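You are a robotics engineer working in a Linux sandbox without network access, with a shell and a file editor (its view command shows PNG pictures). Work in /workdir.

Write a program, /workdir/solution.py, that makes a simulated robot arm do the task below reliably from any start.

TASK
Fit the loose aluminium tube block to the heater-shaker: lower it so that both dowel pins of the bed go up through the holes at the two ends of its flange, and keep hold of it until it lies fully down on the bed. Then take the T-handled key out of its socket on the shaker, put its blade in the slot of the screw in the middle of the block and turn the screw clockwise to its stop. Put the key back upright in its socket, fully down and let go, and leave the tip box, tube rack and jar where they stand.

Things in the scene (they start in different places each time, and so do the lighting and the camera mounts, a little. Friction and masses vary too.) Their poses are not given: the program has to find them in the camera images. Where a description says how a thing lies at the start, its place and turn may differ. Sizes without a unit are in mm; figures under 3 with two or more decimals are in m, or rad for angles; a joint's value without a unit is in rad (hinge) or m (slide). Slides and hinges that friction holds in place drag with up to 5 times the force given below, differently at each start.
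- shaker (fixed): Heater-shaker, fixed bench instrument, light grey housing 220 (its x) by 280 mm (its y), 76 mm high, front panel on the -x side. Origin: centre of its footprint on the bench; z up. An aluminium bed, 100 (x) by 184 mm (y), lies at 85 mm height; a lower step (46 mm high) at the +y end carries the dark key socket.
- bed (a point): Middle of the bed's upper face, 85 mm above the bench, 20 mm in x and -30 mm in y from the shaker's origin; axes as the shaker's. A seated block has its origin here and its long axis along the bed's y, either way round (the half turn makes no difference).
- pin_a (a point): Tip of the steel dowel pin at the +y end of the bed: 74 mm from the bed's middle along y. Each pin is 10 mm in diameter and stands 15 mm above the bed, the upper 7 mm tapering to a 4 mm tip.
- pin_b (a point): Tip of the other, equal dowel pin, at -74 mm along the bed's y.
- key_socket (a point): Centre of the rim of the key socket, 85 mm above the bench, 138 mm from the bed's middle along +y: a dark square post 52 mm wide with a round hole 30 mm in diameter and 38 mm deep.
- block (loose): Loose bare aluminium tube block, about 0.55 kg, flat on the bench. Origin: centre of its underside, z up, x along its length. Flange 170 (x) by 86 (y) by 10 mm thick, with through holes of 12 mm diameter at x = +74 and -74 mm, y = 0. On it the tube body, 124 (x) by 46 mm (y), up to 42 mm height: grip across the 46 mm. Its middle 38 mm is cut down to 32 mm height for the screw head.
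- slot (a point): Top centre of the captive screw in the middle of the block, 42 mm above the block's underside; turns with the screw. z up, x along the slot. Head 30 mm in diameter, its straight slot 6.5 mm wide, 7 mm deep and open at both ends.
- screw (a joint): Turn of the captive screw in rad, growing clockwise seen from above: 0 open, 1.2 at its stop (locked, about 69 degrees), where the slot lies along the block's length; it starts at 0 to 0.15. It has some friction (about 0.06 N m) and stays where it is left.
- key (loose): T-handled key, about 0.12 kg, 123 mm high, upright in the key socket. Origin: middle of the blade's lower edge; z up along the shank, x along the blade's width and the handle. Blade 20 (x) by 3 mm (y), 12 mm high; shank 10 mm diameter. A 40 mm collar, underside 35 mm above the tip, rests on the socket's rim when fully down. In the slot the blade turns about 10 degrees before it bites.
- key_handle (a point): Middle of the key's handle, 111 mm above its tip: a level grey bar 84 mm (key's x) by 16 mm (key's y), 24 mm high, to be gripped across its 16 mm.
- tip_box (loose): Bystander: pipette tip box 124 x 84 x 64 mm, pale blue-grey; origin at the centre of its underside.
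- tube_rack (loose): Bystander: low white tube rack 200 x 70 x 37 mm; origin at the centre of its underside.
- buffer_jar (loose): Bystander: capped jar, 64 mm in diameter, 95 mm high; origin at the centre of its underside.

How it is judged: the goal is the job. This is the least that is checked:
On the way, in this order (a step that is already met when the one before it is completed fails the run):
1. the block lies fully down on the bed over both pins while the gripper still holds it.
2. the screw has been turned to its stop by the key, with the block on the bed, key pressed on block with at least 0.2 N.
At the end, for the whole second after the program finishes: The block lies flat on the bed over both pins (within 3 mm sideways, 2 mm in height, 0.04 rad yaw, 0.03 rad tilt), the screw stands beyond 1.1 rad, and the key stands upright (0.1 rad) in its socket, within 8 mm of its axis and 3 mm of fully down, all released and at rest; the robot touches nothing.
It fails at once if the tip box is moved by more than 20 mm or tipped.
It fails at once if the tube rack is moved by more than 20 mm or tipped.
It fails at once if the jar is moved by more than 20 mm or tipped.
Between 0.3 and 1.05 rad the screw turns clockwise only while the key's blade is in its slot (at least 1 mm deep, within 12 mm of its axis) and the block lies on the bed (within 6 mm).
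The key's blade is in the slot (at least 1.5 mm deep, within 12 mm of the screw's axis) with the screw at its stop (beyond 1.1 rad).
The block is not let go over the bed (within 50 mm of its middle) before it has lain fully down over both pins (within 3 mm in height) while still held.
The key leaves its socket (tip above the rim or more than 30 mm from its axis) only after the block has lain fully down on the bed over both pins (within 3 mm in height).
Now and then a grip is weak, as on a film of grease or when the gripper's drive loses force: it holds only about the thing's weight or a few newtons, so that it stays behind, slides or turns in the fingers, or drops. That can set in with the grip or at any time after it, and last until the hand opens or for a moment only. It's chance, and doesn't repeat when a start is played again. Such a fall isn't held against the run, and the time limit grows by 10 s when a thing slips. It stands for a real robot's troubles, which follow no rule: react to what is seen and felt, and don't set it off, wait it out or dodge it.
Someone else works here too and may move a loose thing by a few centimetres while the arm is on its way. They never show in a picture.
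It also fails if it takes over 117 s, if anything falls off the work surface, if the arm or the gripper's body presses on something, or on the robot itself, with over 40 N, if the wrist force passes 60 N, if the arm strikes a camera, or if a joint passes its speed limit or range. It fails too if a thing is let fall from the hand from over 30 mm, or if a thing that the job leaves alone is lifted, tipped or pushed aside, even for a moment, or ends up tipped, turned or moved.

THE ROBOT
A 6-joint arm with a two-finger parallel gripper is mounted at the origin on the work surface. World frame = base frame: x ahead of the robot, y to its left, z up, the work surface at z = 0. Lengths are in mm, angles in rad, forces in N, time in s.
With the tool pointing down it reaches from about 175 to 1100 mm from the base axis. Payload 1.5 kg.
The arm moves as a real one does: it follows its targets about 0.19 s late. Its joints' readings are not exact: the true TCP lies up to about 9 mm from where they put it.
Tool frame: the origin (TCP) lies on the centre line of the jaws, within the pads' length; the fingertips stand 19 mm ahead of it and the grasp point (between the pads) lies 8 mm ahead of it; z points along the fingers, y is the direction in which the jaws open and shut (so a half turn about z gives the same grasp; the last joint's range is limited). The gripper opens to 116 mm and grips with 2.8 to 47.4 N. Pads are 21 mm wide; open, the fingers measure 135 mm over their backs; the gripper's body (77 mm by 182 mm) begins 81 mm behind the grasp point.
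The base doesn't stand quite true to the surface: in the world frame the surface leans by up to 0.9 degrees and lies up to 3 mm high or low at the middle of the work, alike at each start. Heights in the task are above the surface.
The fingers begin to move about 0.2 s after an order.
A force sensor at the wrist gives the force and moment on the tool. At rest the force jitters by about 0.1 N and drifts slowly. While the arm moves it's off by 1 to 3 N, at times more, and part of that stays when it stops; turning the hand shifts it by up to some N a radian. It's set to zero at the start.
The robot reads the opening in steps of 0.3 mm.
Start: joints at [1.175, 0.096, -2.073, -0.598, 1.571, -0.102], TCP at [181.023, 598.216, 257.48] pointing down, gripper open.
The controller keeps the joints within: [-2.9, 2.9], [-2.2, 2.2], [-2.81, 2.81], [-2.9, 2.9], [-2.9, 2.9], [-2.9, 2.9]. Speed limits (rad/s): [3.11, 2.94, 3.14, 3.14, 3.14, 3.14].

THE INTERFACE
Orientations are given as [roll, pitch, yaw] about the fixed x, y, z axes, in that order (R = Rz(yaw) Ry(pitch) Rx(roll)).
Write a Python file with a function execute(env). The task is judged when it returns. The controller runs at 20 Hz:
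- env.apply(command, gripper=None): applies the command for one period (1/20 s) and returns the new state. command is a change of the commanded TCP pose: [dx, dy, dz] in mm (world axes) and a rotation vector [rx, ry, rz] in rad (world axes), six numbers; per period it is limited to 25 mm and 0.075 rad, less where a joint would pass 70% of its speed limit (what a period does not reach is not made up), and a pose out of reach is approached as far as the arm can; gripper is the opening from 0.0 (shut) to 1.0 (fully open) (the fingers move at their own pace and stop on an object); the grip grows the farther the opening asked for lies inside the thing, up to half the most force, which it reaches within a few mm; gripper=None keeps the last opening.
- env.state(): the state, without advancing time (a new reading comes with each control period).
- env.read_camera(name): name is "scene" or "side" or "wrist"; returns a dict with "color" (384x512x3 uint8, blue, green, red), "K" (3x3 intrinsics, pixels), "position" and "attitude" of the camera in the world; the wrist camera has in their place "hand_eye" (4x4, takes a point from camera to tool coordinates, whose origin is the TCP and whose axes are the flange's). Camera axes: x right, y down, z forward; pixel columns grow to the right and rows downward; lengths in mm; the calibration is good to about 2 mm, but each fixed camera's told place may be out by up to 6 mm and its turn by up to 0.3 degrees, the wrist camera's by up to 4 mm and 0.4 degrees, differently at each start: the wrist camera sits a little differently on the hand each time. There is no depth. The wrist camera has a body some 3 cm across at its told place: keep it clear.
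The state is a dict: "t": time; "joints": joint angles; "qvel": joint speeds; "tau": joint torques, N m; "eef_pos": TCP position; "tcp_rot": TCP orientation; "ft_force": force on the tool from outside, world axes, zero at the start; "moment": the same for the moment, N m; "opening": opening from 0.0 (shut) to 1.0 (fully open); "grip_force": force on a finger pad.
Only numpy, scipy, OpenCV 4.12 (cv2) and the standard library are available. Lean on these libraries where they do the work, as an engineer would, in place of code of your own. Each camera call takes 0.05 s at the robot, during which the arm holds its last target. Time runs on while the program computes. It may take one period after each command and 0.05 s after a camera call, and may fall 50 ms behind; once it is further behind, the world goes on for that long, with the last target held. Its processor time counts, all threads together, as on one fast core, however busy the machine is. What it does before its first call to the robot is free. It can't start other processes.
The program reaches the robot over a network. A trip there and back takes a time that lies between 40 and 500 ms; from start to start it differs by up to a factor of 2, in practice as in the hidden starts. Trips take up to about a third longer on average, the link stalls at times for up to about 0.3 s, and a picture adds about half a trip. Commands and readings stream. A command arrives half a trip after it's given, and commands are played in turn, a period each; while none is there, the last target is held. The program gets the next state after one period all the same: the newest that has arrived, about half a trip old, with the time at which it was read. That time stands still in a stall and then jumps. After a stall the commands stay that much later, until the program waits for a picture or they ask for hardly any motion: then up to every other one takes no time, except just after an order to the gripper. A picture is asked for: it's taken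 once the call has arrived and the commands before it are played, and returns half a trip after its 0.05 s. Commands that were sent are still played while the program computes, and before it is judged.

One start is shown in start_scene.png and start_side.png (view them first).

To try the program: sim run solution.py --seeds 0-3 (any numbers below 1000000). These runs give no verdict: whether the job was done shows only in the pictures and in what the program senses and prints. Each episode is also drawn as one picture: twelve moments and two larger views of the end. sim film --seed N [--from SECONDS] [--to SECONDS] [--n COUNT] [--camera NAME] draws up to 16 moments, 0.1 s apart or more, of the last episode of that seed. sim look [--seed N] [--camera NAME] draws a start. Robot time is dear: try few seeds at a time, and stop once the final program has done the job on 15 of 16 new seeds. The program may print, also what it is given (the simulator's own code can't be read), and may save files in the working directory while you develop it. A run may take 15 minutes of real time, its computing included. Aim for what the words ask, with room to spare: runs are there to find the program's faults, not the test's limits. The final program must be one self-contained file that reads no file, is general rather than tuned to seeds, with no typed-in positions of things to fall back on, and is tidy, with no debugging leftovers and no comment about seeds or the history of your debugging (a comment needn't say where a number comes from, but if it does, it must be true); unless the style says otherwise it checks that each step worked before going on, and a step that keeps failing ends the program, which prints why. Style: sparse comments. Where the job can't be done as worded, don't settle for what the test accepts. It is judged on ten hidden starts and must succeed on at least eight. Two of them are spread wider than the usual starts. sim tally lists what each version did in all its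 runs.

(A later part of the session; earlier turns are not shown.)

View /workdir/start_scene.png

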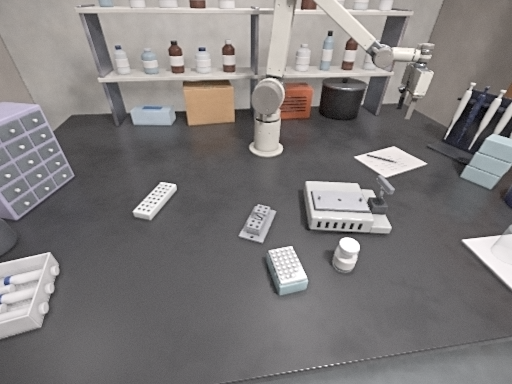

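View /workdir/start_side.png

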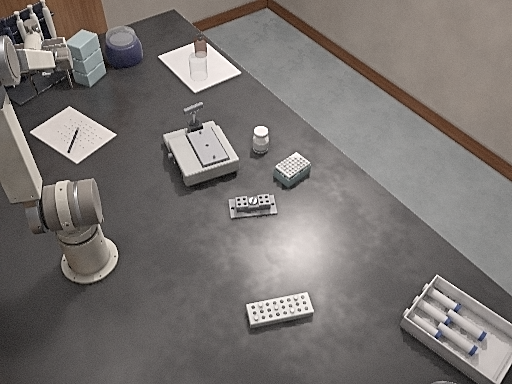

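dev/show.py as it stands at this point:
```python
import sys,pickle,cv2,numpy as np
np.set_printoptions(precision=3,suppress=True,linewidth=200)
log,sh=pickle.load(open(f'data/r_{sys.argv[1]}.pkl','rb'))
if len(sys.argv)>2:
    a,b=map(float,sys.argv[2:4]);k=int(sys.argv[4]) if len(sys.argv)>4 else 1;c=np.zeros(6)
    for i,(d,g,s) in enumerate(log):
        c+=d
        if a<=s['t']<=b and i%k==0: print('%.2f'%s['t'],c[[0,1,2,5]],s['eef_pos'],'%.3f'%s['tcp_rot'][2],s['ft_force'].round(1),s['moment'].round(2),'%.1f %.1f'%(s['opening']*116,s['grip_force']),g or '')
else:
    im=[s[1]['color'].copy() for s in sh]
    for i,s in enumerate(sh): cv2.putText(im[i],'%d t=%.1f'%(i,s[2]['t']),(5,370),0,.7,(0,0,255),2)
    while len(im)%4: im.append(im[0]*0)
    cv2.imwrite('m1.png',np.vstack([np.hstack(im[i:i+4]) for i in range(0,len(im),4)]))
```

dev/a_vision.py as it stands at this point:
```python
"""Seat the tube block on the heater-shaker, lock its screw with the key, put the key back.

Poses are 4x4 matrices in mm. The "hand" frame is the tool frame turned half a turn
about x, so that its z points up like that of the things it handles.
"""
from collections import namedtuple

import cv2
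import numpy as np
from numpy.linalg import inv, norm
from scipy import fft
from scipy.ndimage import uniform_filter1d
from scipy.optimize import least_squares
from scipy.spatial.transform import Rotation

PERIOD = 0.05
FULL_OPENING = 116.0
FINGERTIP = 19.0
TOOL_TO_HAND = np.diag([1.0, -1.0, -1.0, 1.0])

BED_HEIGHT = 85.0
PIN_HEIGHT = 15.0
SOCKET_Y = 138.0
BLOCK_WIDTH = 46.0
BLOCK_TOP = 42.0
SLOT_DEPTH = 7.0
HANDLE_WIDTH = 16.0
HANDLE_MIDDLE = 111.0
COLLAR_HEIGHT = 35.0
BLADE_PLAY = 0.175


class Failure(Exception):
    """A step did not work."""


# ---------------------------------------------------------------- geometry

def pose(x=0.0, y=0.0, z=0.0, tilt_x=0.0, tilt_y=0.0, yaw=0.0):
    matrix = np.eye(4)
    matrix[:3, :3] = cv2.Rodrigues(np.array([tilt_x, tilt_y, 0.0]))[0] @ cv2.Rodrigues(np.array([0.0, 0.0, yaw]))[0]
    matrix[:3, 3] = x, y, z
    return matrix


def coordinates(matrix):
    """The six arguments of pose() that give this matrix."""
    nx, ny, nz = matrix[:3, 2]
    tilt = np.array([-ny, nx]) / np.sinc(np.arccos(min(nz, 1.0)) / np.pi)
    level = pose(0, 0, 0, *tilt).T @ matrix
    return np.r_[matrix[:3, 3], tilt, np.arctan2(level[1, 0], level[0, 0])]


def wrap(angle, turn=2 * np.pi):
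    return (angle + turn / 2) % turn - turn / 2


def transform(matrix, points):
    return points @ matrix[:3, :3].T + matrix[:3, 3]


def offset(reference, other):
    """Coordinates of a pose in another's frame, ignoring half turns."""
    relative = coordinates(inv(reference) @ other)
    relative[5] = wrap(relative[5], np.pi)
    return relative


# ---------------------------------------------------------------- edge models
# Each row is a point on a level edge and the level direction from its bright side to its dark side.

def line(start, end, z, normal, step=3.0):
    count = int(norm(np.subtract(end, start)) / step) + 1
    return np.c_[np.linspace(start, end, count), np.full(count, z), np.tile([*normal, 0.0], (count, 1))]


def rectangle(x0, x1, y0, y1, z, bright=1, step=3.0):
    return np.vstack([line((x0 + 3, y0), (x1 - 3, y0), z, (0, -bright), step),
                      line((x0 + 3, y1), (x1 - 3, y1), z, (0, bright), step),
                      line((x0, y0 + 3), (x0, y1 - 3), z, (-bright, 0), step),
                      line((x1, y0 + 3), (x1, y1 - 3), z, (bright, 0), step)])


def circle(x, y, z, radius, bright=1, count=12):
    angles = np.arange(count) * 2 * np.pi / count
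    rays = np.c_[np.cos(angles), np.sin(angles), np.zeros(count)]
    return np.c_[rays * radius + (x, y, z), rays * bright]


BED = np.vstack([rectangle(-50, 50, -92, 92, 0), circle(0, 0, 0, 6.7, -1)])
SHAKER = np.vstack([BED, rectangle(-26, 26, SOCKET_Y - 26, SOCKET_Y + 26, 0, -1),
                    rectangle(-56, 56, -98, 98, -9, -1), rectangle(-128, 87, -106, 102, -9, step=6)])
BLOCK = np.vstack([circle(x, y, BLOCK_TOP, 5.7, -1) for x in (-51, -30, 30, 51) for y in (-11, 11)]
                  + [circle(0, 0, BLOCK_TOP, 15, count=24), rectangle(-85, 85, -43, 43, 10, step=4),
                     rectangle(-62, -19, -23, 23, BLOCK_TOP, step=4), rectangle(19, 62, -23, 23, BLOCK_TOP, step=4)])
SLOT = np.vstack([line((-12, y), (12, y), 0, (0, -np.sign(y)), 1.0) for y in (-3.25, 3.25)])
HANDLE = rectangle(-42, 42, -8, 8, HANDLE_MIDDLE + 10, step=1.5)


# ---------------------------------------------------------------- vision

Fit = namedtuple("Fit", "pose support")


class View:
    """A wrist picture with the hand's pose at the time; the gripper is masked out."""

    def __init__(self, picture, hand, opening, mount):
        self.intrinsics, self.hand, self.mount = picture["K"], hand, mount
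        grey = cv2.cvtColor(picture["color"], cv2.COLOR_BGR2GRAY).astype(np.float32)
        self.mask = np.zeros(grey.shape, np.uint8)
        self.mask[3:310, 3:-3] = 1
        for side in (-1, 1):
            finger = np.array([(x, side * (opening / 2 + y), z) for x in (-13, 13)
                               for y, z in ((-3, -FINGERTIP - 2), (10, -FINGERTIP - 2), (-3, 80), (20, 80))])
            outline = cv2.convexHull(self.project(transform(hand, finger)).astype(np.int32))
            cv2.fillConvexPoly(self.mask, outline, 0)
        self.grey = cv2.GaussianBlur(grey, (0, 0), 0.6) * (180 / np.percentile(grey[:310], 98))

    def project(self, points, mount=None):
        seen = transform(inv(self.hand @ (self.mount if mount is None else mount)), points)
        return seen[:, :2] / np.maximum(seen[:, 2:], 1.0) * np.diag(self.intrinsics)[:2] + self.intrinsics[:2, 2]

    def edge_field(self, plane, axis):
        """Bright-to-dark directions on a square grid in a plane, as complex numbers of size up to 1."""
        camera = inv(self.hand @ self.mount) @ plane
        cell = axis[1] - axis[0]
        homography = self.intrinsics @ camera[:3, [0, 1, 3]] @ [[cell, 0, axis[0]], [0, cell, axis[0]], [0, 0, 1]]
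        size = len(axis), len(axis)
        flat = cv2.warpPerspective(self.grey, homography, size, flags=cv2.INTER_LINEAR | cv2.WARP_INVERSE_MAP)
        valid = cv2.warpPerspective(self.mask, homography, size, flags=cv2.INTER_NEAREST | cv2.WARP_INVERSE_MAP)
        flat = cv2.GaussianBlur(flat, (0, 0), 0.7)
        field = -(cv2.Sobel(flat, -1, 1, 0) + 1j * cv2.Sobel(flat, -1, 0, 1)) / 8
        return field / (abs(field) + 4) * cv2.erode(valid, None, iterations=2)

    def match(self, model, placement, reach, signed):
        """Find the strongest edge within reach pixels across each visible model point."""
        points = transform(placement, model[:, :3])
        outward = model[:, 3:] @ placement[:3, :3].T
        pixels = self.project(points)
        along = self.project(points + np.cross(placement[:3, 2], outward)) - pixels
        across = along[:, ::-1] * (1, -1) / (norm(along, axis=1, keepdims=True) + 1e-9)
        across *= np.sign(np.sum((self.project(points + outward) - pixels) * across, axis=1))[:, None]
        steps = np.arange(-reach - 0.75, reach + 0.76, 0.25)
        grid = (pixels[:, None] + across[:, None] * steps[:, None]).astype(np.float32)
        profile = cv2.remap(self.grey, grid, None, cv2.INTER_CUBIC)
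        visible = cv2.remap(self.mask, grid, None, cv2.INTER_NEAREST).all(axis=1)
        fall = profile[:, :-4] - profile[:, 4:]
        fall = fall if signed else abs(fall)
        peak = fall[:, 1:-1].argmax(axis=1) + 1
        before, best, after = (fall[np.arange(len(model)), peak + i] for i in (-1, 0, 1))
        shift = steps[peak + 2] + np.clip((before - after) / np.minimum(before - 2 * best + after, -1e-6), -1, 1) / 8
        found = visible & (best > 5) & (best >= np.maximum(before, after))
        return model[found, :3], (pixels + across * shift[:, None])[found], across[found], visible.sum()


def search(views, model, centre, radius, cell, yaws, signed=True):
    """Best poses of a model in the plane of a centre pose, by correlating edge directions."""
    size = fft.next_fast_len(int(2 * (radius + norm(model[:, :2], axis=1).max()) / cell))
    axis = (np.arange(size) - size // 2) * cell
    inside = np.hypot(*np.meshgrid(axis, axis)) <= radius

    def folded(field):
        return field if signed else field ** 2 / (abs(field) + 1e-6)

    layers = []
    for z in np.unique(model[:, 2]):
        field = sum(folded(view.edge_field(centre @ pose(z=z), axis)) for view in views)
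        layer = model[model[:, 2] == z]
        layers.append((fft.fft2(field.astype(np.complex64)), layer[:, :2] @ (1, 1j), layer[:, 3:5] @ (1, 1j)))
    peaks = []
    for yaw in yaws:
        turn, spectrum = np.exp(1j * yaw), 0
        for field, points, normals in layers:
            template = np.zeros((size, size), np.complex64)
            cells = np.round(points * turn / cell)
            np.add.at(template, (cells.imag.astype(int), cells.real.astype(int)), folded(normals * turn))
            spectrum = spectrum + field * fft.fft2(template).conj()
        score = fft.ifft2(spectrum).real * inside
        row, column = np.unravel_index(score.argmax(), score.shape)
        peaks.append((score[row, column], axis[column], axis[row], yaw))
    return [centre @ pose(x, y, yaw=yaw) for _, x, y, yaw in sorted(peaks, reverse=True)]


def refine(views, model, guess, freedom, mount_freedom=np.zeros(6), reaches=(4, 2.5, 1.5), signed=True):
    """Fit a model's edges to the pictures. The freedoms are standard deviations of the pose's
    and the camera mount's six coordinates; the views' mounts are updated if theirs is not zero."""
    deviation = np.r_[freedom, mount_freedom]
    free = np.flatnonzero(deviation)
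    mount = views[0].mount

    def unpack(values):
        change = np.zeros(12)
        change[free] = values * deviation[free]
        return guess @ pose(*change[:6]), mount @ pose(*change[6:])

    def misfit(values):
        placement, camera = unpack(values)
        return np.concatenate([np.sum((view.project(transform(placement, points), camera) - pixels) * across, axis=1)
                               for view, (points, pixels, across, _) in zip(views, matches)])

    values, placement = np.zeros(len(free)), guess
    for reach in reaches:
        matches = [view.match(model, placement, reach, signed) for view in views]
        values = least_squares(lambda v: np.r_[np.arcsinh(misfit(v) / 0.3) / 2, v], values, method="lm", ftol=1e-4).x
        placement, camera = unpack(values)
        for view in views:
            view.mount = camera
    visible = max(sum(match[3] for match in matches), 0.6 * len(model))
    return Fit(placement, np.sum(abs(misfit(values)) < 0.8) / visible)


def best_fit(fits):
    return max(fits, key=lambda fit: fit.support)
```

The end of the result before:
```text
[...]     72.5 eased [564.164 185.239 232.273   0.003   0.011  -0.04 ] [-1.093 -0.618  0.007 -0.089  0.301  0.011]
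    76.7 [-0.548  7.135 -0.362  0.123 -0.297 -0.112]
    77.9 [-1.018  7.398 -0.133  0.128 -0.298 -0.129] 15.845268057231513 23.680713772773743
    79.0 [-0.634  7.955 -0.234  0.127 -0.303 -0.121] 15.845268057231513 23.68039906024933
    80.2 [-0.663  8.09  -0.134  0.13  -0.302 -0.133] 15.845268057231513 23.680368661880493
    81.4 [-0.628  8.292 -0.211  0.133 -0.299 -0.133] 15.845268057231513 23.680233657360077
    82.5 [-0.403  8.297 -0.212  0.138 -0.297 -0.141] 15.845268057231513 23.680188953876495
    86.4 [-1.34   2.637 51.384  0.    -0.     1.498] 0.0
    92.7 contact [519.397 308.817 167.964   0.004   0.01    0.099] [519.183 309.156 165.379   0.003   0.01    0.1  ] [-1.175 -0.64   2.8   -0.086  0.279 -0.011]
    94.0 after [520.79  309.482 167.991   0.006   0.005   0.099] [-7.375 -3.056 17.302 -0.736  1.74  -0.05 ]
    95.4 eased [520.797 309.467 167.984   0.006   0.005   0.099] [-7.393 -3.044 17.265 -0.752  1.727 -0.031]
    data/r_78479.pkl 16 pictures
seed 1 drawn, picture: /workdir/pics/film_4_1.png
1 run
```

```bash
cd /workdir; python3 dev/show.py 78479; python3 dev/show.py 78479 19 24 3 | cut -c1-170;  python3 dev/show.py 78479 89 96 3 | cut -c1-170
```

View /workdir/m1.png

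```text
19.06 [ 386.742 -413.207 -118.537    0.614] [562.946 175.333 143.456] 1.853 [ 1.4  3.1 -6.7] [ 0.06  0.04 -0.03] 45.8 23.7 
19.75 [ 386.738 -413.216 -119.084    0.614] [567.635 184.847 138.938] 1.891 [ 2.   2.8 -6.3] [-0.03 -0.02 -0.04] 45.8 23.7 
19.92 [ 386.731 -413.231 -120.068    0.614] [567.687 184.977 138.913] 1.891 [ 2.1  2.8 -6.3] [-0.04 -0.01 -0.04] 45.8 23.7 
20.02 [ 386.721 -413.252 -121.49     0.613] [567.728 184.974 138.907] 1.891 [ 2.   2.8 -6.3] [-0.03  0.01 -0.04] 45.8 23.7 
20.22 [ 386.71  -413.275 -122.966    0.613] [567.766 185.028 138.442] 1.891 [ 1.9  3.  -6.2] [-0.02  0.01 -0.03] 45.8 23.7 
20.37 [ 386.699 -413.297 -124.442    0.613] [567.759 184.988 137.666] 1.891 [ 2.   2.9 -6.4] [-0.02 -0.01 -0.04] 45.8 23.7 
20.48 [ 386.688 -413.32  -125.918    0.612] [567.735 185.006 136.821] 1.891 [ 2.4  2.9 -6.6] [-0.04 -0.   -0.05] 45.8 23.7 
20.66 [ 386.678 -413.342 -127.394    0.612] [567.633 185.321 135.183] 1.891 [ 2.2  2.4 -6. ] [-0.03 -0.01 -0.05] 45.8 23.7 
20.78 [ 386.667 -413.365 -128.87     0.611] [567.55  185.573 133.989] 1.891 [ 2.1  2.5 -5.8] [-0.03 -0.04 -0.03] 45.8 23.7 
20.96 [ 386.656 -413.387 -130.346    0.611] [567.439 185.864 132.291] 1.891 [ 2.1  3.1 -6.3] [-0.02 -0.03 -0.03] 45.8 23.7 
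21.11 [ 386.645 -413.41  -131.822    0.61 ] [567.873 186.107 131.479] 1.891 [ 1.9  2.5 -2.2] [-0.19  0.06 -0.04] 45.8 23.7 
21.22 [ 386.634 -413.433 -133.298    0.61 ] [568.652 186.463 131.406] 1.891 [0.9 2.2 2.4] [-0.26  0.28 -0.02] 45.8 23.7 
21.42 [ 386.624 -413.455 -134.775    0.609] [570.292 186.992 131.235] 1.891 [-1.   3.  11.9] [-0.18  0.71  0.01] 45.8 23.7 
21.57 [ 386.615 -413.473 -135.923    0.609] [571.675 187.099 131.179] 1.890 [-2.   2.3 17.2] [-0.28  0.98  0.01] 45.8 23.7 
21.71 [ 386.61  -413.483 -136.579    0.609] [572.954 187.27  131.11 ] 1.890 [-3.4  2.1 22.4] [-0.38  1.23  0.02] 45.8 23.7 
21.78 [ 386.609 -413.485 -136.743    0.609] [573.622 187.384 131.079] 1.890 [-3.2  2.1 24.9] [-0.42  1.36  0.02] 45.8 23.7 
21.98 [ 386.609 -413.485 -136.743    0.609] [575.341 187.701 131.044] 1.889 [-5.2  1.4 31.4] [-0.53  1.71  0.05] 45.8 23.7 
22.17 [ 386.609 -413.485 -136.743    0.609] [576.414 187.931 130.958] 1.889 [-5.6  1.5 35.4] [-0.53  1.97  0.01] 45.8 23.8 
22.32 [ 386.609 -413.485 -136.743    0.609] [576.708 188.003 130.834] 1.889 [-6.3  1.2 37.1] [-0.5   2.16 -0.01] 45.8 23.8 
22.43 [ 386.609 -413.485 -136.743    0.609] [576.744 188.015 130.824] 1.889 [-5.9  1.4 36.4] [-0.47  2.08  0.  ] 45.8 23.8 
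22.61 [ 386.609 -413.485 -136.743    0.609] [576.762 188.039 130.834] 1.889 [-6.   1.5 36.7] [-0.47  2.08 -0.  ] 45.8 23.8 
22.75 [ 386.609 -413.485 -136.743    0.609] [576.769 188.024 130.829] 1.889 [-6.   1.5 36.6] [-0.47  2.08 -0.01] 45.8 23.8 
22.92 [ 386.609 -413.485 -136.743    0.609] [576.768 188.039 130.833] 1.889 [-6.   1.5 36.6] [-0.47  2.09  0.01] 45.8 23.8 
23.07 [ 386.609 -413.485 -136.743    0.609] [576.777 188.036 130.832] 1.889 [-5.9  1.6 36.6] [-0.47  2.08 -0.01] 45.8 23.8 
23.22 [ 386.609 -413.485 -136.743    0.609] [576.751 188.031 130.807] 1.889 [-5.9  1.4 36.6] [-0.47  2.08  0.01] 45.8 23.8 
23.32 [ 386.609 -413.485 -136.743    0.609] [576.781 188.03  130.836] 1.889 [-6.   1.4 36.6] [-0.48  2.08 -0.  ] 45.8 23.8 
23.52 [ 386.609 -413.485 -136.743    0.609] [576.774 188.027 130.824] 1.889 [-5.9  1.5 36.6] [-0.47  2.07  0.01] 45.8 23.8 
23.67 [ 386.609 -413.485 -136.743    0.609] [576.776 188.033 130.837] 1.889 [-6.   1.5 36.6] [-0.47  2.1  -0.01] 45.8 23.8 
23.74 [ 386.609 -413.485 -136.743    0.609] [576.773 188.02  130.854] 1.889 [-6.   1.5 36.6] [-0.47  2.08 -0.02] 45.8 23.8 
23.96 [ 386.609 -413.485 -136.743    0.609] [576.766 188.02  130.819] 1.889 [-5.9  1.5 36.6] [-0.48  2.07 -0.02] 45.8 23.8 
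89.11 [ 338.81  -289.725  -46.298   -1.178] [519.996 308.47  213.684] 0.099 [-6.5 -0.  -1. ] [-0.02  0.03 -0.03] 15.8 23.7 
89.20 [ 338.758 -289.709  -51.179   -1.178] [519.992 308.462 213.576] 0.099 [-6.7  0.  -1.1] [-0.02  0.03 -0.02] 15.8 23.7 
89.38 [ 338.677 -289.684  -58.988   -1.178] [519.94  308.432 213.025] 0.099 [-6.3  0.1 -0.8] [-0.02  0.03 -0.01] 15.8 23.7 
89.58 [ 338.585 -289.655  -67.773   -1.178] [520.139 308.519 211.837] 0.099 [-6.4 -0.2 -1.2] [-0.01  0.03 -0.03] 15.8 23.7 
89.72 [ 338.496 -289.627  -76.233   -1.178] [519.827 308.398 207.916] 0.099 [-6.3 -0.2 -1. ] [-0.02  0.03 -0.02] 15.8 23.7 
89.88 [ 338.435 -289.608  -82.089   -1.178] [519.704 308.563 200.81 ] 0.100 [-6.2  0.  -1.2] [-0.01  0.03 -0.01] 15.8 23.7 
90.01 [ 338.404 -289.599  -85.018   -1.178] [519.323 308.768 194.563] 0.100 [-5.7 -0.1 -1.2] [-0.01  0.03 -0.02] 15.8 23.7 
90.17 [ 338.401 -289.598  -85.343   -1.178] [519.454 308.859 186.116] 0.100 [-6.4 -0.5 -1.7] [-0.01  0.02 -0.02] 15.8 23.7 
90.32 [ 338.401 -289.598  -85.343   -1.178] [519.162 308.727 178.94 ] 0.100 [-6.3 -0.7 -1. ] [-0.02  0.02 -0.03] 15.8 23.7 
90.47 [ 338.401 -289.598  -85.343   -1.178] [519.155 308.705 174.075] 0.100 [-6.   0.1 -1.2] [-0.01  0.02 -0.02] 15.8 23.7 
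90.62 [ 338.401 -289.598  -85.343   -1.178] [519.286 308.746 172.522] 0.100 [-6.4 -0.3 -1.4] [-0.02  0.02 -0.02] 15.8 23.7 
90.74 [ 338.401 -289.598  -85.343   -1.178] [519.399 308.817 172.453] 0.100 [-6.1 -0.2 -1.3] [-0.02  0.01 -0.03] 15.8 23.7 
90.90 [ 338.401 -289.598  -85.343   -1.178] [519.431 308.82  172.417] 0.100 [-6.1 -0.3 -1.4] [-0.    0.03 -0.02] 15.8 19.6 
91.08 [ 338.401 -289.598  -85.343   -1.178] [519.358 308.791 172.247] 0.100 [-6.2 -0.1 -1.4] [-0.    0.02 -0.02] 15.8 19.6 
91.18 [ 338.401 -289.598  -85.743   -1.178] [519.346 308.783 172.178] 0.100 [-6.2 -0.1 -1.3] [-0.01  0.04 -0.03] 15.8 19.6 
91.34 [ 338.401 -289.598  -86.343   -1.178] [519.319 308.785 172.147] 0.100 [-6.2 -0.1 -1.2] [-0.01  0.03 -0.01] 15.8 19.6 
91.51 [ 338.401 -289.598  -86.943   -1.178] [519.34  308.786 172.154] 0.100 [-6.1 -0.1 -1.2] [-0.    0.02 -0.02] 15.8 19.6 
91.67 [ 338.401 -289.598  -87.543   -1.178] [519.248 308.756 171.892] 0.100 [-5.9 -0.1 -1.3] [-0.02  0.03 -0.02] 15.8 19.6 
91.82 [ 338.401 -289.598  -88.143   -1.178] [519.371 308.798 171.444] 0.100 [-5.9 -0.3 -0.8] [-0.02  0.02 -0.03] 15.8 19.6 
91.96 [ 338.401 -289.598  -88.743   -1.178] [519.322 308.785 170.851] 0.100 [-6.  -0.  -1.3] [-0.02  0.03 -0.03] 15.8 19.6 
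92.12 [ 338.401 -289.598  -89.343   -1.178] [519.306 308.778 170.201] 0.100 [-6.  -0.  -1.3] [-0.01  0.03 -0.02] 15.8 19.6 
92.27 [ 338.401 -289.598  -89.943   -1.178] [519.339 308.778 169.748] 0.100 [-6.1 -0.1 -1.1] [-0.02  0.04 -0.04] 15.8 19.6 
92.40 [ 338.401 -289.598  -90.543   -1.178] [519.342 308.783 169.25 ] 0.100 [-6.2 -0.1 -1.3] [-0.01  0.01 -0.02] 15.8 19.6 
92.55 [ 338.401 -289.598  -91.143   -1.178] [519.324 308.783 168.63 ] 0.100 [-6.1 -0.2 -1.2] [-0.01  0.04 -0.01] 15.8 19.6 
92.69 [ 338.401 -289.598  -91.743   -1.178] [519.311 308.796 168.057] 0.100 [-6.1 -0.3 -1.3] [-0.01  0.03 -0.02] 15.8 19.6 
92.88 [ 338.401 -289.598  -91.943   -1.178] [519.63  308.952 167.926] 0.099 [-10.2  -1.5   6.2] [-0.32  1.05 -0.07] 15.8 19.7 
93.02 [ 338.401 -289.598  -91.943   -1.178] [519.92  309.11  167.898] 0.099 [-11.9  -1.5   9.9] [-0.37  1.47 -0.05] 15.8 19.7 
93.17 [ 338.401 -289.598  -91.943   -1.178] [520.356 309.3   167.931] 0.099 [-13.   -2.7  13.9] [-0.6   1.7  -0.04] 15.8 19.7 
93.33 [ 338.401 -289.598  -91.943   -1.178] [520.714 309.413 167.976] 0.099 [-13.1  -3.   15.2] [-0.74  1.67 -0.06] 15.8 19.7 
93.43 [ 338.401 -289.598  -91.943   -1.178] [520.749 309.463 167.976] 0.099 [-13.8  -3.1  16.1] [-0.82  1.77 -0.06] 15.8 19.8 
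93.62 [ 338.401 -289.598  -91.943   -1.178] [520.757 309.439 167.951] 0.099 [-13.8  -3.2  16.1] [-0.83  1.82 -0.08] 15.8 19.8 
93.77 [ 338.401 -289.598  -91.943   -1.178] [520.782 309.466 167.96 ] 0.099 [-13.6  -3.   15.9] [-0.77  1.76 -0.06] 15.8 19.8 
93.92 [ 338.401 -289.598  -91.943   -1.178] [520.806 309.477 167.983] 0.099 [-13.7  -3.   15.9] [-0.78  1.76 -0.07] 15.8 19.8 
94.08 [ 338.401 -289.598  -91.893   -1.178] [520.79  309.456 167.961] 0.099 [-13.6  -3.   15.9] [-0.76  1.75 -0.06] 15.8 19.8 
94.22 [ 338.401 -289.598  -91.843   -1.178] [520.799 309.483 167.996] 0.099 [-13.6  -3.1  16. ] [-0.75  1.76 -0.05] 15.8 19.8 
94.38 [ 338.401 -289.598  -91.793   -1.178] [520.769 309.466 167.967] 0.099 [-13.6  -3.1  15.9] [-0.77  1.75 -0.06] 15.8 19.8 
94.53 [ 338.401 -289.598  -91.793   -1.178] [520.792 309.477 167.98 ] 0.099 [-13.7  -3.1  16. ] [-0.78  1.76 -0.05] 15.8 19.8 
94.65 [ 338.401 -289.598  -91.793   -1.178] [520.775 309.463 167.961] 0.099 [-13.6  -3.   16. ] [-0.77  1.76 -0.05] 15.8 19.8 
94.83 [ 338.401 -289.598  -91.793   -1.178] [520.782 309.463 167.953] 0.099 [-13.6  -3.1  16. ] [-0.77  1.76 -0.05] 15.8 19.8 
94.94 [ 338.401 -289.598  -91.793   -1.178] [520.793 309.474 167.977] 0.099 [-13.6  -3.2  16. ] [-0.77  1.75 -0.06] 15.8 19.8 
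95.09 [ 338.401 -289.598  -91.793   -1.178] [520.786 309.466 167.965] 0.099 [-13.5  -3.   15.9] [-0.78  1.75 -0.06] 15.8 19.8 
95.27 [ 338.401 -289.598  -91.793   -1.178] [520.795 309.455 167.978] 0.099 [-13.6  -3.   16. ] [-0.77  1.76 -0.05] 15.8 19.8 
95.42 [ 338.401 -289.598  -91.793   -1.178] [520.807 309.459 167.988] 0.099 [-13.6  -3.1  16. ] [-0.77  1.74 -0.04] 15.8 19.8 0.43103448275862066
95.57 [ 338.401 -289.598  -91.793   -1.178] [520.791 309.455 167.965] 0.099 [-13.6  -3.1  15.9] [-0.77  1.75 -0.07] 15.8 19.8 
95.72 [ 338.401 -289.598  -91.793   -1.178] [520.782 309.463 167.964] 0.099 [-13.6  -3.   16. ] [-0.77  1.75 -0.06] 15.8 19.8 
95.83 [ 338.401 -289.598  -91.793   -1.178] [520.79  309.473 167.988] 0.099 [-13.6  -3.1  15.9] [-0.77  1.75 -0.06] 15.8 19.8 
95.94 [ 338.401 -289.598  -91.793   -1.178] [520.549 309.33  167.467] 0.099 [-5.7 -0.1  0.8] [ 0.03 -0.01 -0.04] 18.7 0.0
```

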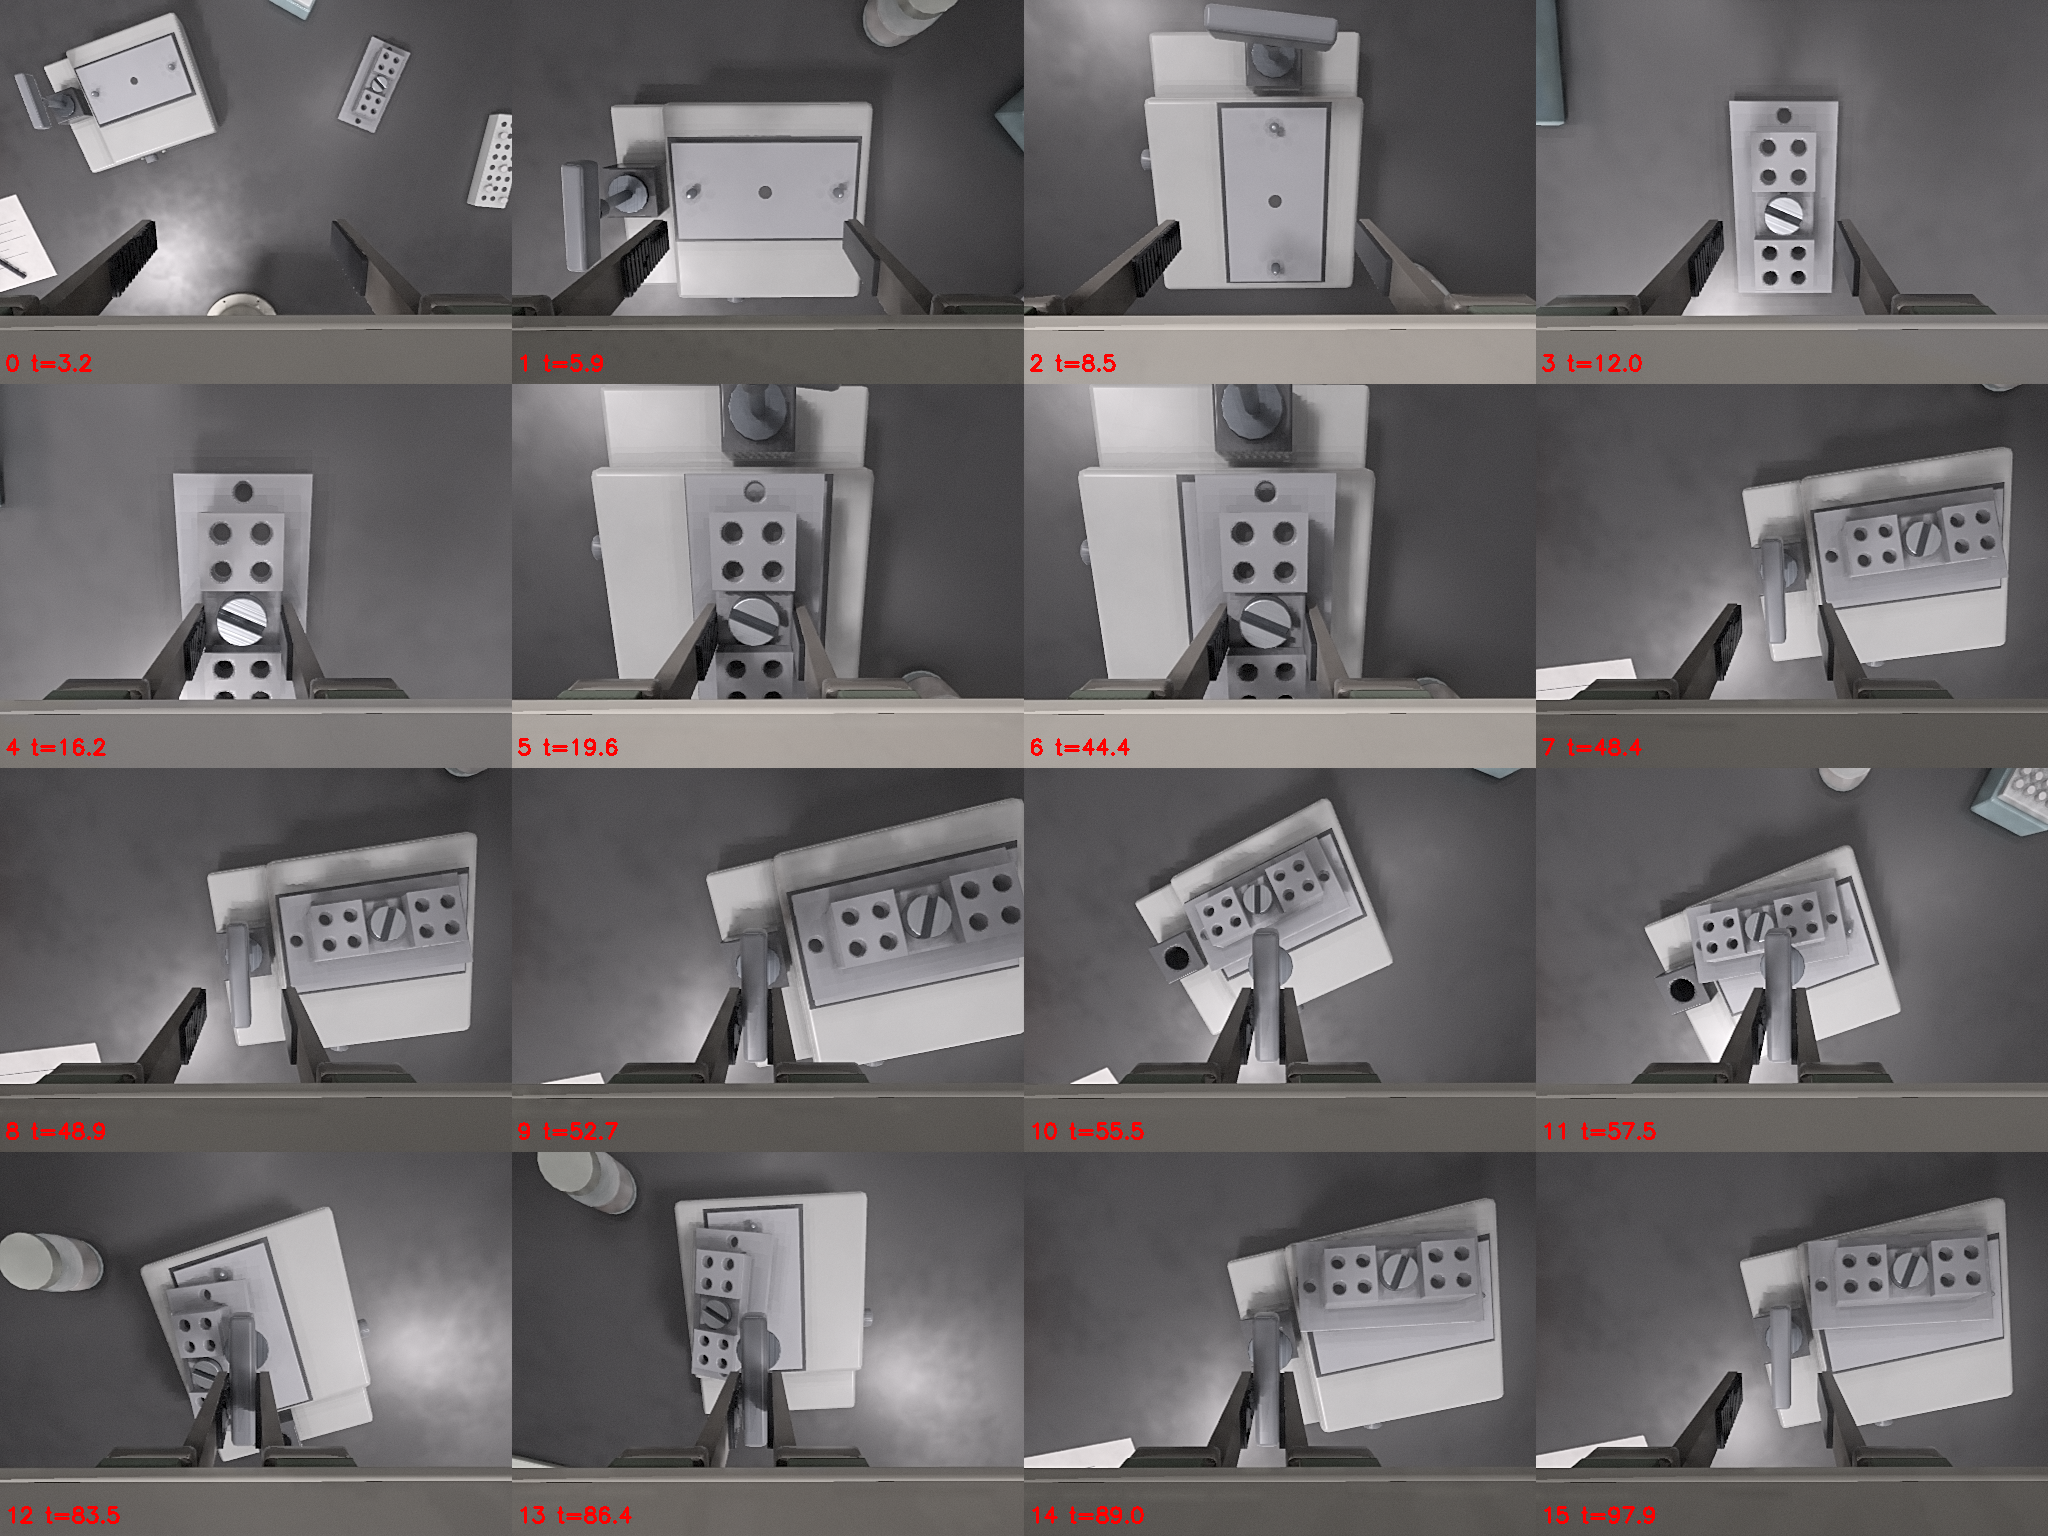

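```bash
cd /workdir; python3 -c "
import pickle,cv2,numpy as np
log,sh=pickle.load(open('data/r_78479.pkl','rb'))
im=[s[1]['color'] for s in sh]
def z(i,x,y): return cv2.resize(im[i][y:y+180,x:x+110],None,fx=4.5,fy=4.5,interpolation=cv2.INTER_CUBIC)
cv2.imwrite('m1.png',np.hstack([z(8,190,140),z(9,190,140),z(10,190,140),z(13,190,140)]))
"
```

View /workdir/m1.png

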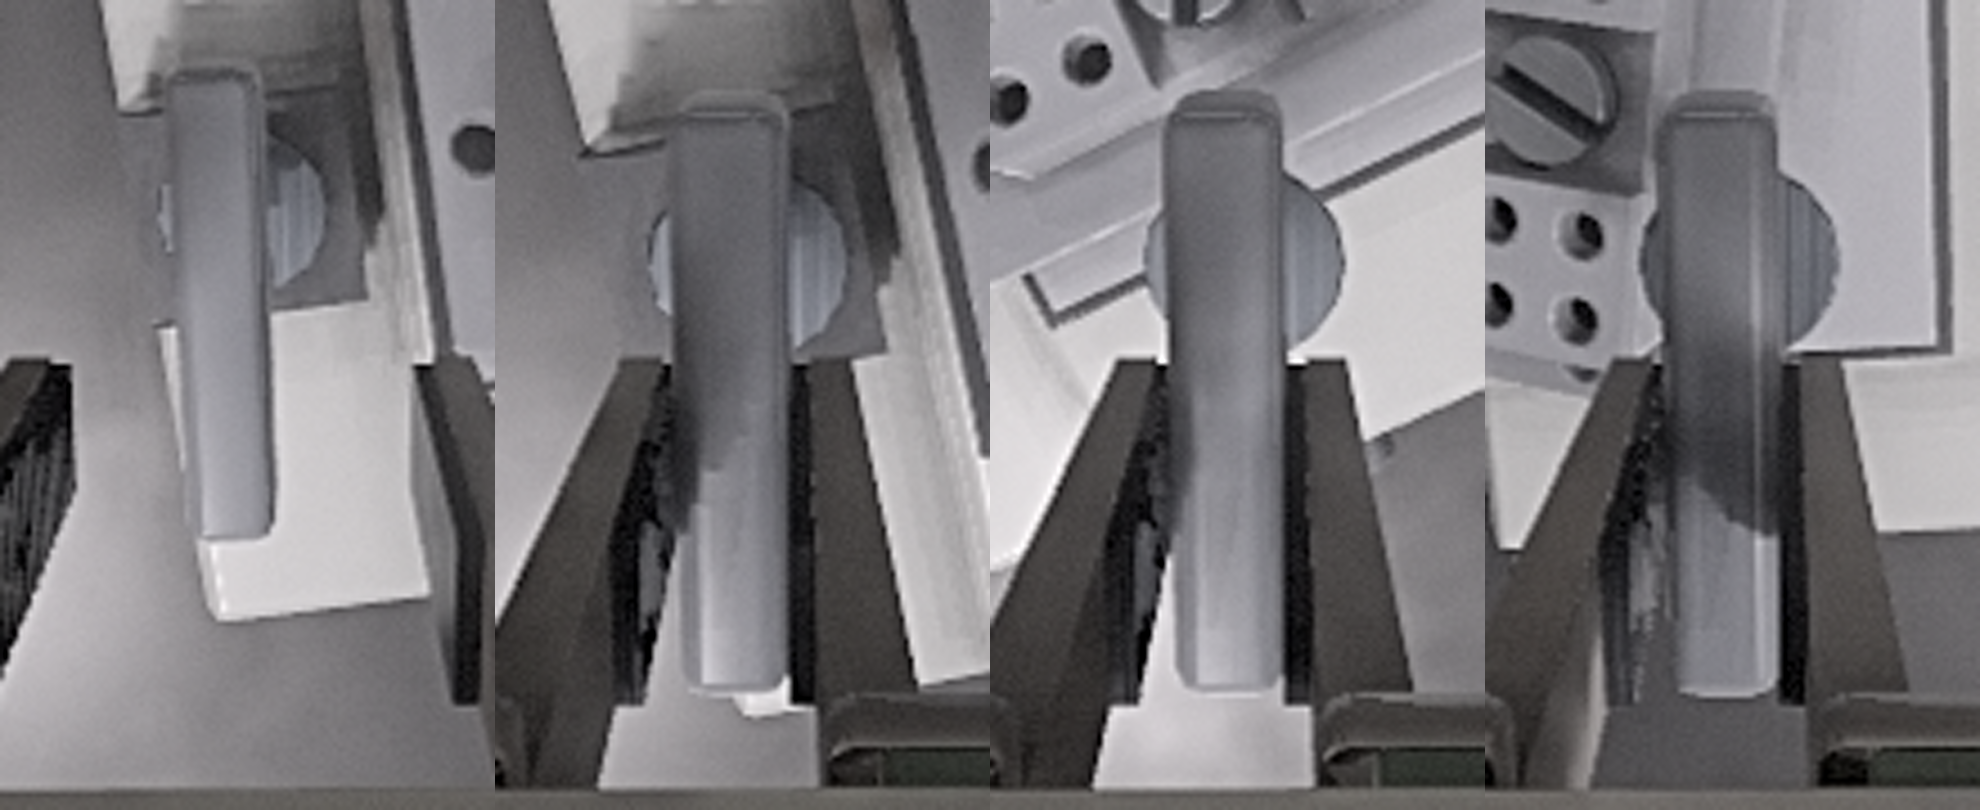

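```bash
cd /workdir; python3 - <<'E'
s=open('dev/a_vision.py').read()
s=s.replace("reaches=(4, 2.5, 1.5), signed=True):","reaches=(4, 2.5, 1.5), signed=True, seen=None):")
s=s.replace("""    values, placement = np.zeros(len(free)), guess
    for reach in reaches:
        matches = [view.match(model, placement, reach, signed) for view in views]
""","""    values, seen = np.zeros(len(free)), seen or [guess] * len(views)
    for reach in reaches:
        matches = [view.match(model, start, reach, signed) for view, start in zip(views, seen)]
""")
s=s.replace("""        for view in views:
            view.mount = camera
""","""        seen = [placement] * len(views)
        for view in views:
            view.mount = camera
""")
open('dev/a_vision.py','w').write(s)
E
cat > dev/off.py <<'E'
import pickle,time,sys
import numpy as np,cv2
from scipy.spatial.transform import Rotation
np.set_printoptions(precision=3,suppress=True,linewidth=200)
def load(S,name):
    log,sh=pickle.load(open(f'data/{name}.pkl','rb'))
    def V(i,mount=None):
        c,st=sh[i][1:3];W=np.eye(4);W[:3,:3]=Rotation.from_euler('xyz',st['tcp_rot']).as_matrix();W[:3,3]=st['eef_pos']
        return S.View(c,W@S.TOOL_TO_HAND,st['opening']*116,S.TOOL_TO_HAND@c['hand_eye'] if mount is None else mount)
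    return V,sh,log
def draw(S,v,*mp,k=2):
    im=cv2.resize(np.clip(v.grey*(0.7+0.5*v.mask),0,255).astype(np.uint8),None,fx=k,fy=k,interpolation=cv2.INTER_CUBIC);im=cv2.cvtColor(im,cv2.COLOR_GRAY2BGR)
    for m,p in mp:
        for u in v.project(S.transform(p,m[:,:3])): cv2.circle(im,tuple((u*k+(k-1)/2).round().astype(int)),1,(0,0,255),-1)
    return im
E
cat > dev/t5.py <<'E'
from off import *
import a_vision as S
from a_vision import *
FLAT=[10,10,5,.01,.01,.1]
def cal(vs):
    m0=vs[0].mount
    seen=[refine([v],BED,search([v],SHAKER,bed0,15,2,[0])[0],FLAT).pose for v in vs]
    f=refine(vs,BED,seen[0],FLAT,[3,3,0,.004,.004,0],(1.5,1.5),seen=seen)
    print('cal',coordinates(f.pose),f.support,coordinates(inv(m0)@vs[0].mount),vs[0].mount[:3,3]);return f.pose,vs[0].mount
bed0=pose(555,115,82,yaw=-.333)
V,sh,_=load(S,'p1');ms=[cal([V(i) for i in p])[1] for p in ([7,8],[8,9],[7,9],[7,8,9])]
V,sh,_=load(S,'r_81112');ms.append(cal([V(1),V(2)])[1])
for m in ms:
  for i in (4,5):
    v=V(i,m);f=refine([v],BLOCK,v.hand@pose(z=-35),[5,5,5,.03,.03,.03]);print(i,offset(v.hand,f.pose),f.support)
V,sh,_=load(S,'r_78479');bed0=pose(563,187,83,yaw=.316);vs=[V(1),V(2)];bed,m=cal(vs)
for i in (4,5):
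    v=V(i,m);f=refine([v],BLOCK,search([v],BLOCK,v.hand@pose(z=-35),10,1.5,[0])[0],[5,5,5,.03,.03,.03]);print(i,offset(v.hand,f.pose),f.support)
H2=np.vstack([rectangle(-42,42,-8,8,120,step=1.5),rectangle(-42,42,-8,8,102,step=1.5)])
key=search(vs,H2,bed@pose(0,138,-35),6,1.5,np.arange(0,np.pi,.06),False)[0];print(offset(bed,key))
col=circle(0,0,40,20,count=90);col=col[abs(col[:,1])>13]
KEY=np.vstack([line((-39,8),(39,8),120,(0,1),2),line((-39,-8),(39,-8),120,(0,-1),2),line((-41.5,-5),(-41.5,5),121,(-1,0),1),line((42,-5),(42,5),102,(1,0),1),col])
o=[]
for i in (8,9,10,11,12,13,14,15):
    v=V(i,m);g=v.hand@pose(z=-119) if i not in(8,15) else bed@pose(0,138,-35,yaw=offset(bed,key)[5])
    v.mask[150:310,225:255]=1
    f=refine([v],KEY,g@pose(z=0),[3,2,3,.02,.02,.05],signed=False,reaches=(3,2,1.5));print(i,offset(v.hand,f.pose),offset(v.hand,f.pose@pose(z=111))[:3],f.support,offset(bed,f.pose))
    o.append(draw(S,v,(KEY,f.pose),k=4)[560:1280,760:1200])
cv2.imwrite('m1.png',np.vstack([np.hstack(o[:4]),np.hstack(o[4:])]))
E
OMP_NUM_THREADS=1 python3 dev/t5.py
```

View /workdir/m1.png

```text
cal [557.233 116.766  82.044   0.012   0.01   -0.333] 1.0 [ 0.091 -2.915  0.     0.001 -0.001  0.   ] [ 71.939  -6.033 160.542]
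cal [557.441 116.488  81.932   0.005   0.012  -0.333] 1.0 [-0.58  -3.38  -0.     0.     0.002 -0.   ] [ 72.39   -5.361 160.432]
cal [557.504 116.719  82.002   0.007   0.008  -0.333] 1.0 [-0.109 -4.015  0.    -0.003  0.    -0.   ] [ 73.007  -5.831 160.282]
cal [557.462 116.66   82.07    0.008   0.011  -0.334] 1.0 [ 0.453 -4.41   0.    -0.003 -0.002 -0.   ] [ 73.391  -6.393 160.188]
cal [558.231 116.635  81.79    0.012   0.011  -0.332] 1.0 [ 0.47  -3.519  0.     0.001  0.    -0.   ] [ 72.526  -6.411 160.399]
4 [ -1.15   -0.656 -33.842  -0.001  -0.002   0.002] 0.8846153846153846
5 [ -1.633  -0.887 -33.936  -0.004   0.007   0.005] 0.75
4 [ -0.823  -0.649 -33.927  -0.004  -0.002   0.003] 0.8846153846153846
5 [ -1.3    -0.878 -34.025  -0.008   0.007   0.006] 0.7584541062801933
4 [ -0.745  -0.778 -33.886  -0.002   0.001   0.003] 0.8894230769230769
5 [ -1.226  -1.008 -33.952  -0.006   0.01    0.006] 0.7548076923076923
4 [ -0.535  -0.983 -33.879  -0.      0.002   0.002] 0.8888888888888888
5 [ -1.014  -1.206 -33.923  -0.004   0.012   0.005] 0.748792270531401
4 [ -0.476  -1.322 -34.035  -0.002  -0.003   0.002] 0.8942307692307693
5 [ -0.955  -1.553 -34.118  -0.006   0.006   0.006] 0.75
cal [568.602 182.886  81.744   0.006   0.016   0.319] 1.0 [ 3.072 -2.533 -0.     0.001  0.002  0.   ] [ 71.569  -9.018 160.633]
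4 [  6.866  -0.353 -34.862   0.002  -0.     -0.001] 0.8364485981308412
5 [  6.732  -0.79  -34.787  -0.009   0.013   0.004] 0.7136150234741784
[ -1.5   139.5   -35.     -0.      0.     -0.142]
8 [   6.909    5.389 -172.851    0.01    -0.019    0.02 ] [  4.781   4.283 -61.877] 0.7133333333333334 [ -0.406 137.736 -42.051   0.003  -0.025  -0.122]
9 [   1.712    0.722 -123.773    0.011    0.001    0.009] [  1.773  -0.447 -12.779] 0.5178571428571429 [ -6.216 135.423 -39.079   0.006  -0.006  -0.211]
10 [  -0.233    2.133 -120.546    0.024    0.023    0.008] [ 2.309 -0.585 -9.609] 0.5871559633027523 [-44.997  26.911  64.292   0.028   0.006  -0.442]
11 [  -0.366    1.287 -122.981    0.016    0.009    0.006] [  0.61   -0.47  -11.999] 0.4528301886792453 [-2.864  5.807 45.57   0.013 -0.006 -0.354]
12 [   0.657    1.521 -119.335    0.014    0.002   -0.021] [ 0.867 -0.01  -8.346] 0.42990654205607476 [-3.539  3.028 31.662 -0.007 -0.019  1.249]
13 [   3.715    0.511 -117.192    0.013    0.003    0.   ] [ 4.022 -0.92  -6.201] 0.43243243243243246 [-2.498 45.505 58.26  -0.002 -0.018  1.52 ]
14 [  -1.194    1.174 -122.782    0.008    0.005   -0.019] [ -0.626   0.289 -11.787] 0.35514018691588783 [ -8.681 136.828   7.68    0.005  -0.002  -0.24 ]
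15 [   7.686    0.916 -172.119   -0.004    0.004    0.044] [  8.127   1.356 -61.121] 0.5533333333333333 [ -1.142 134.787 -37.317  -0.007   0.002  -0.175]
```

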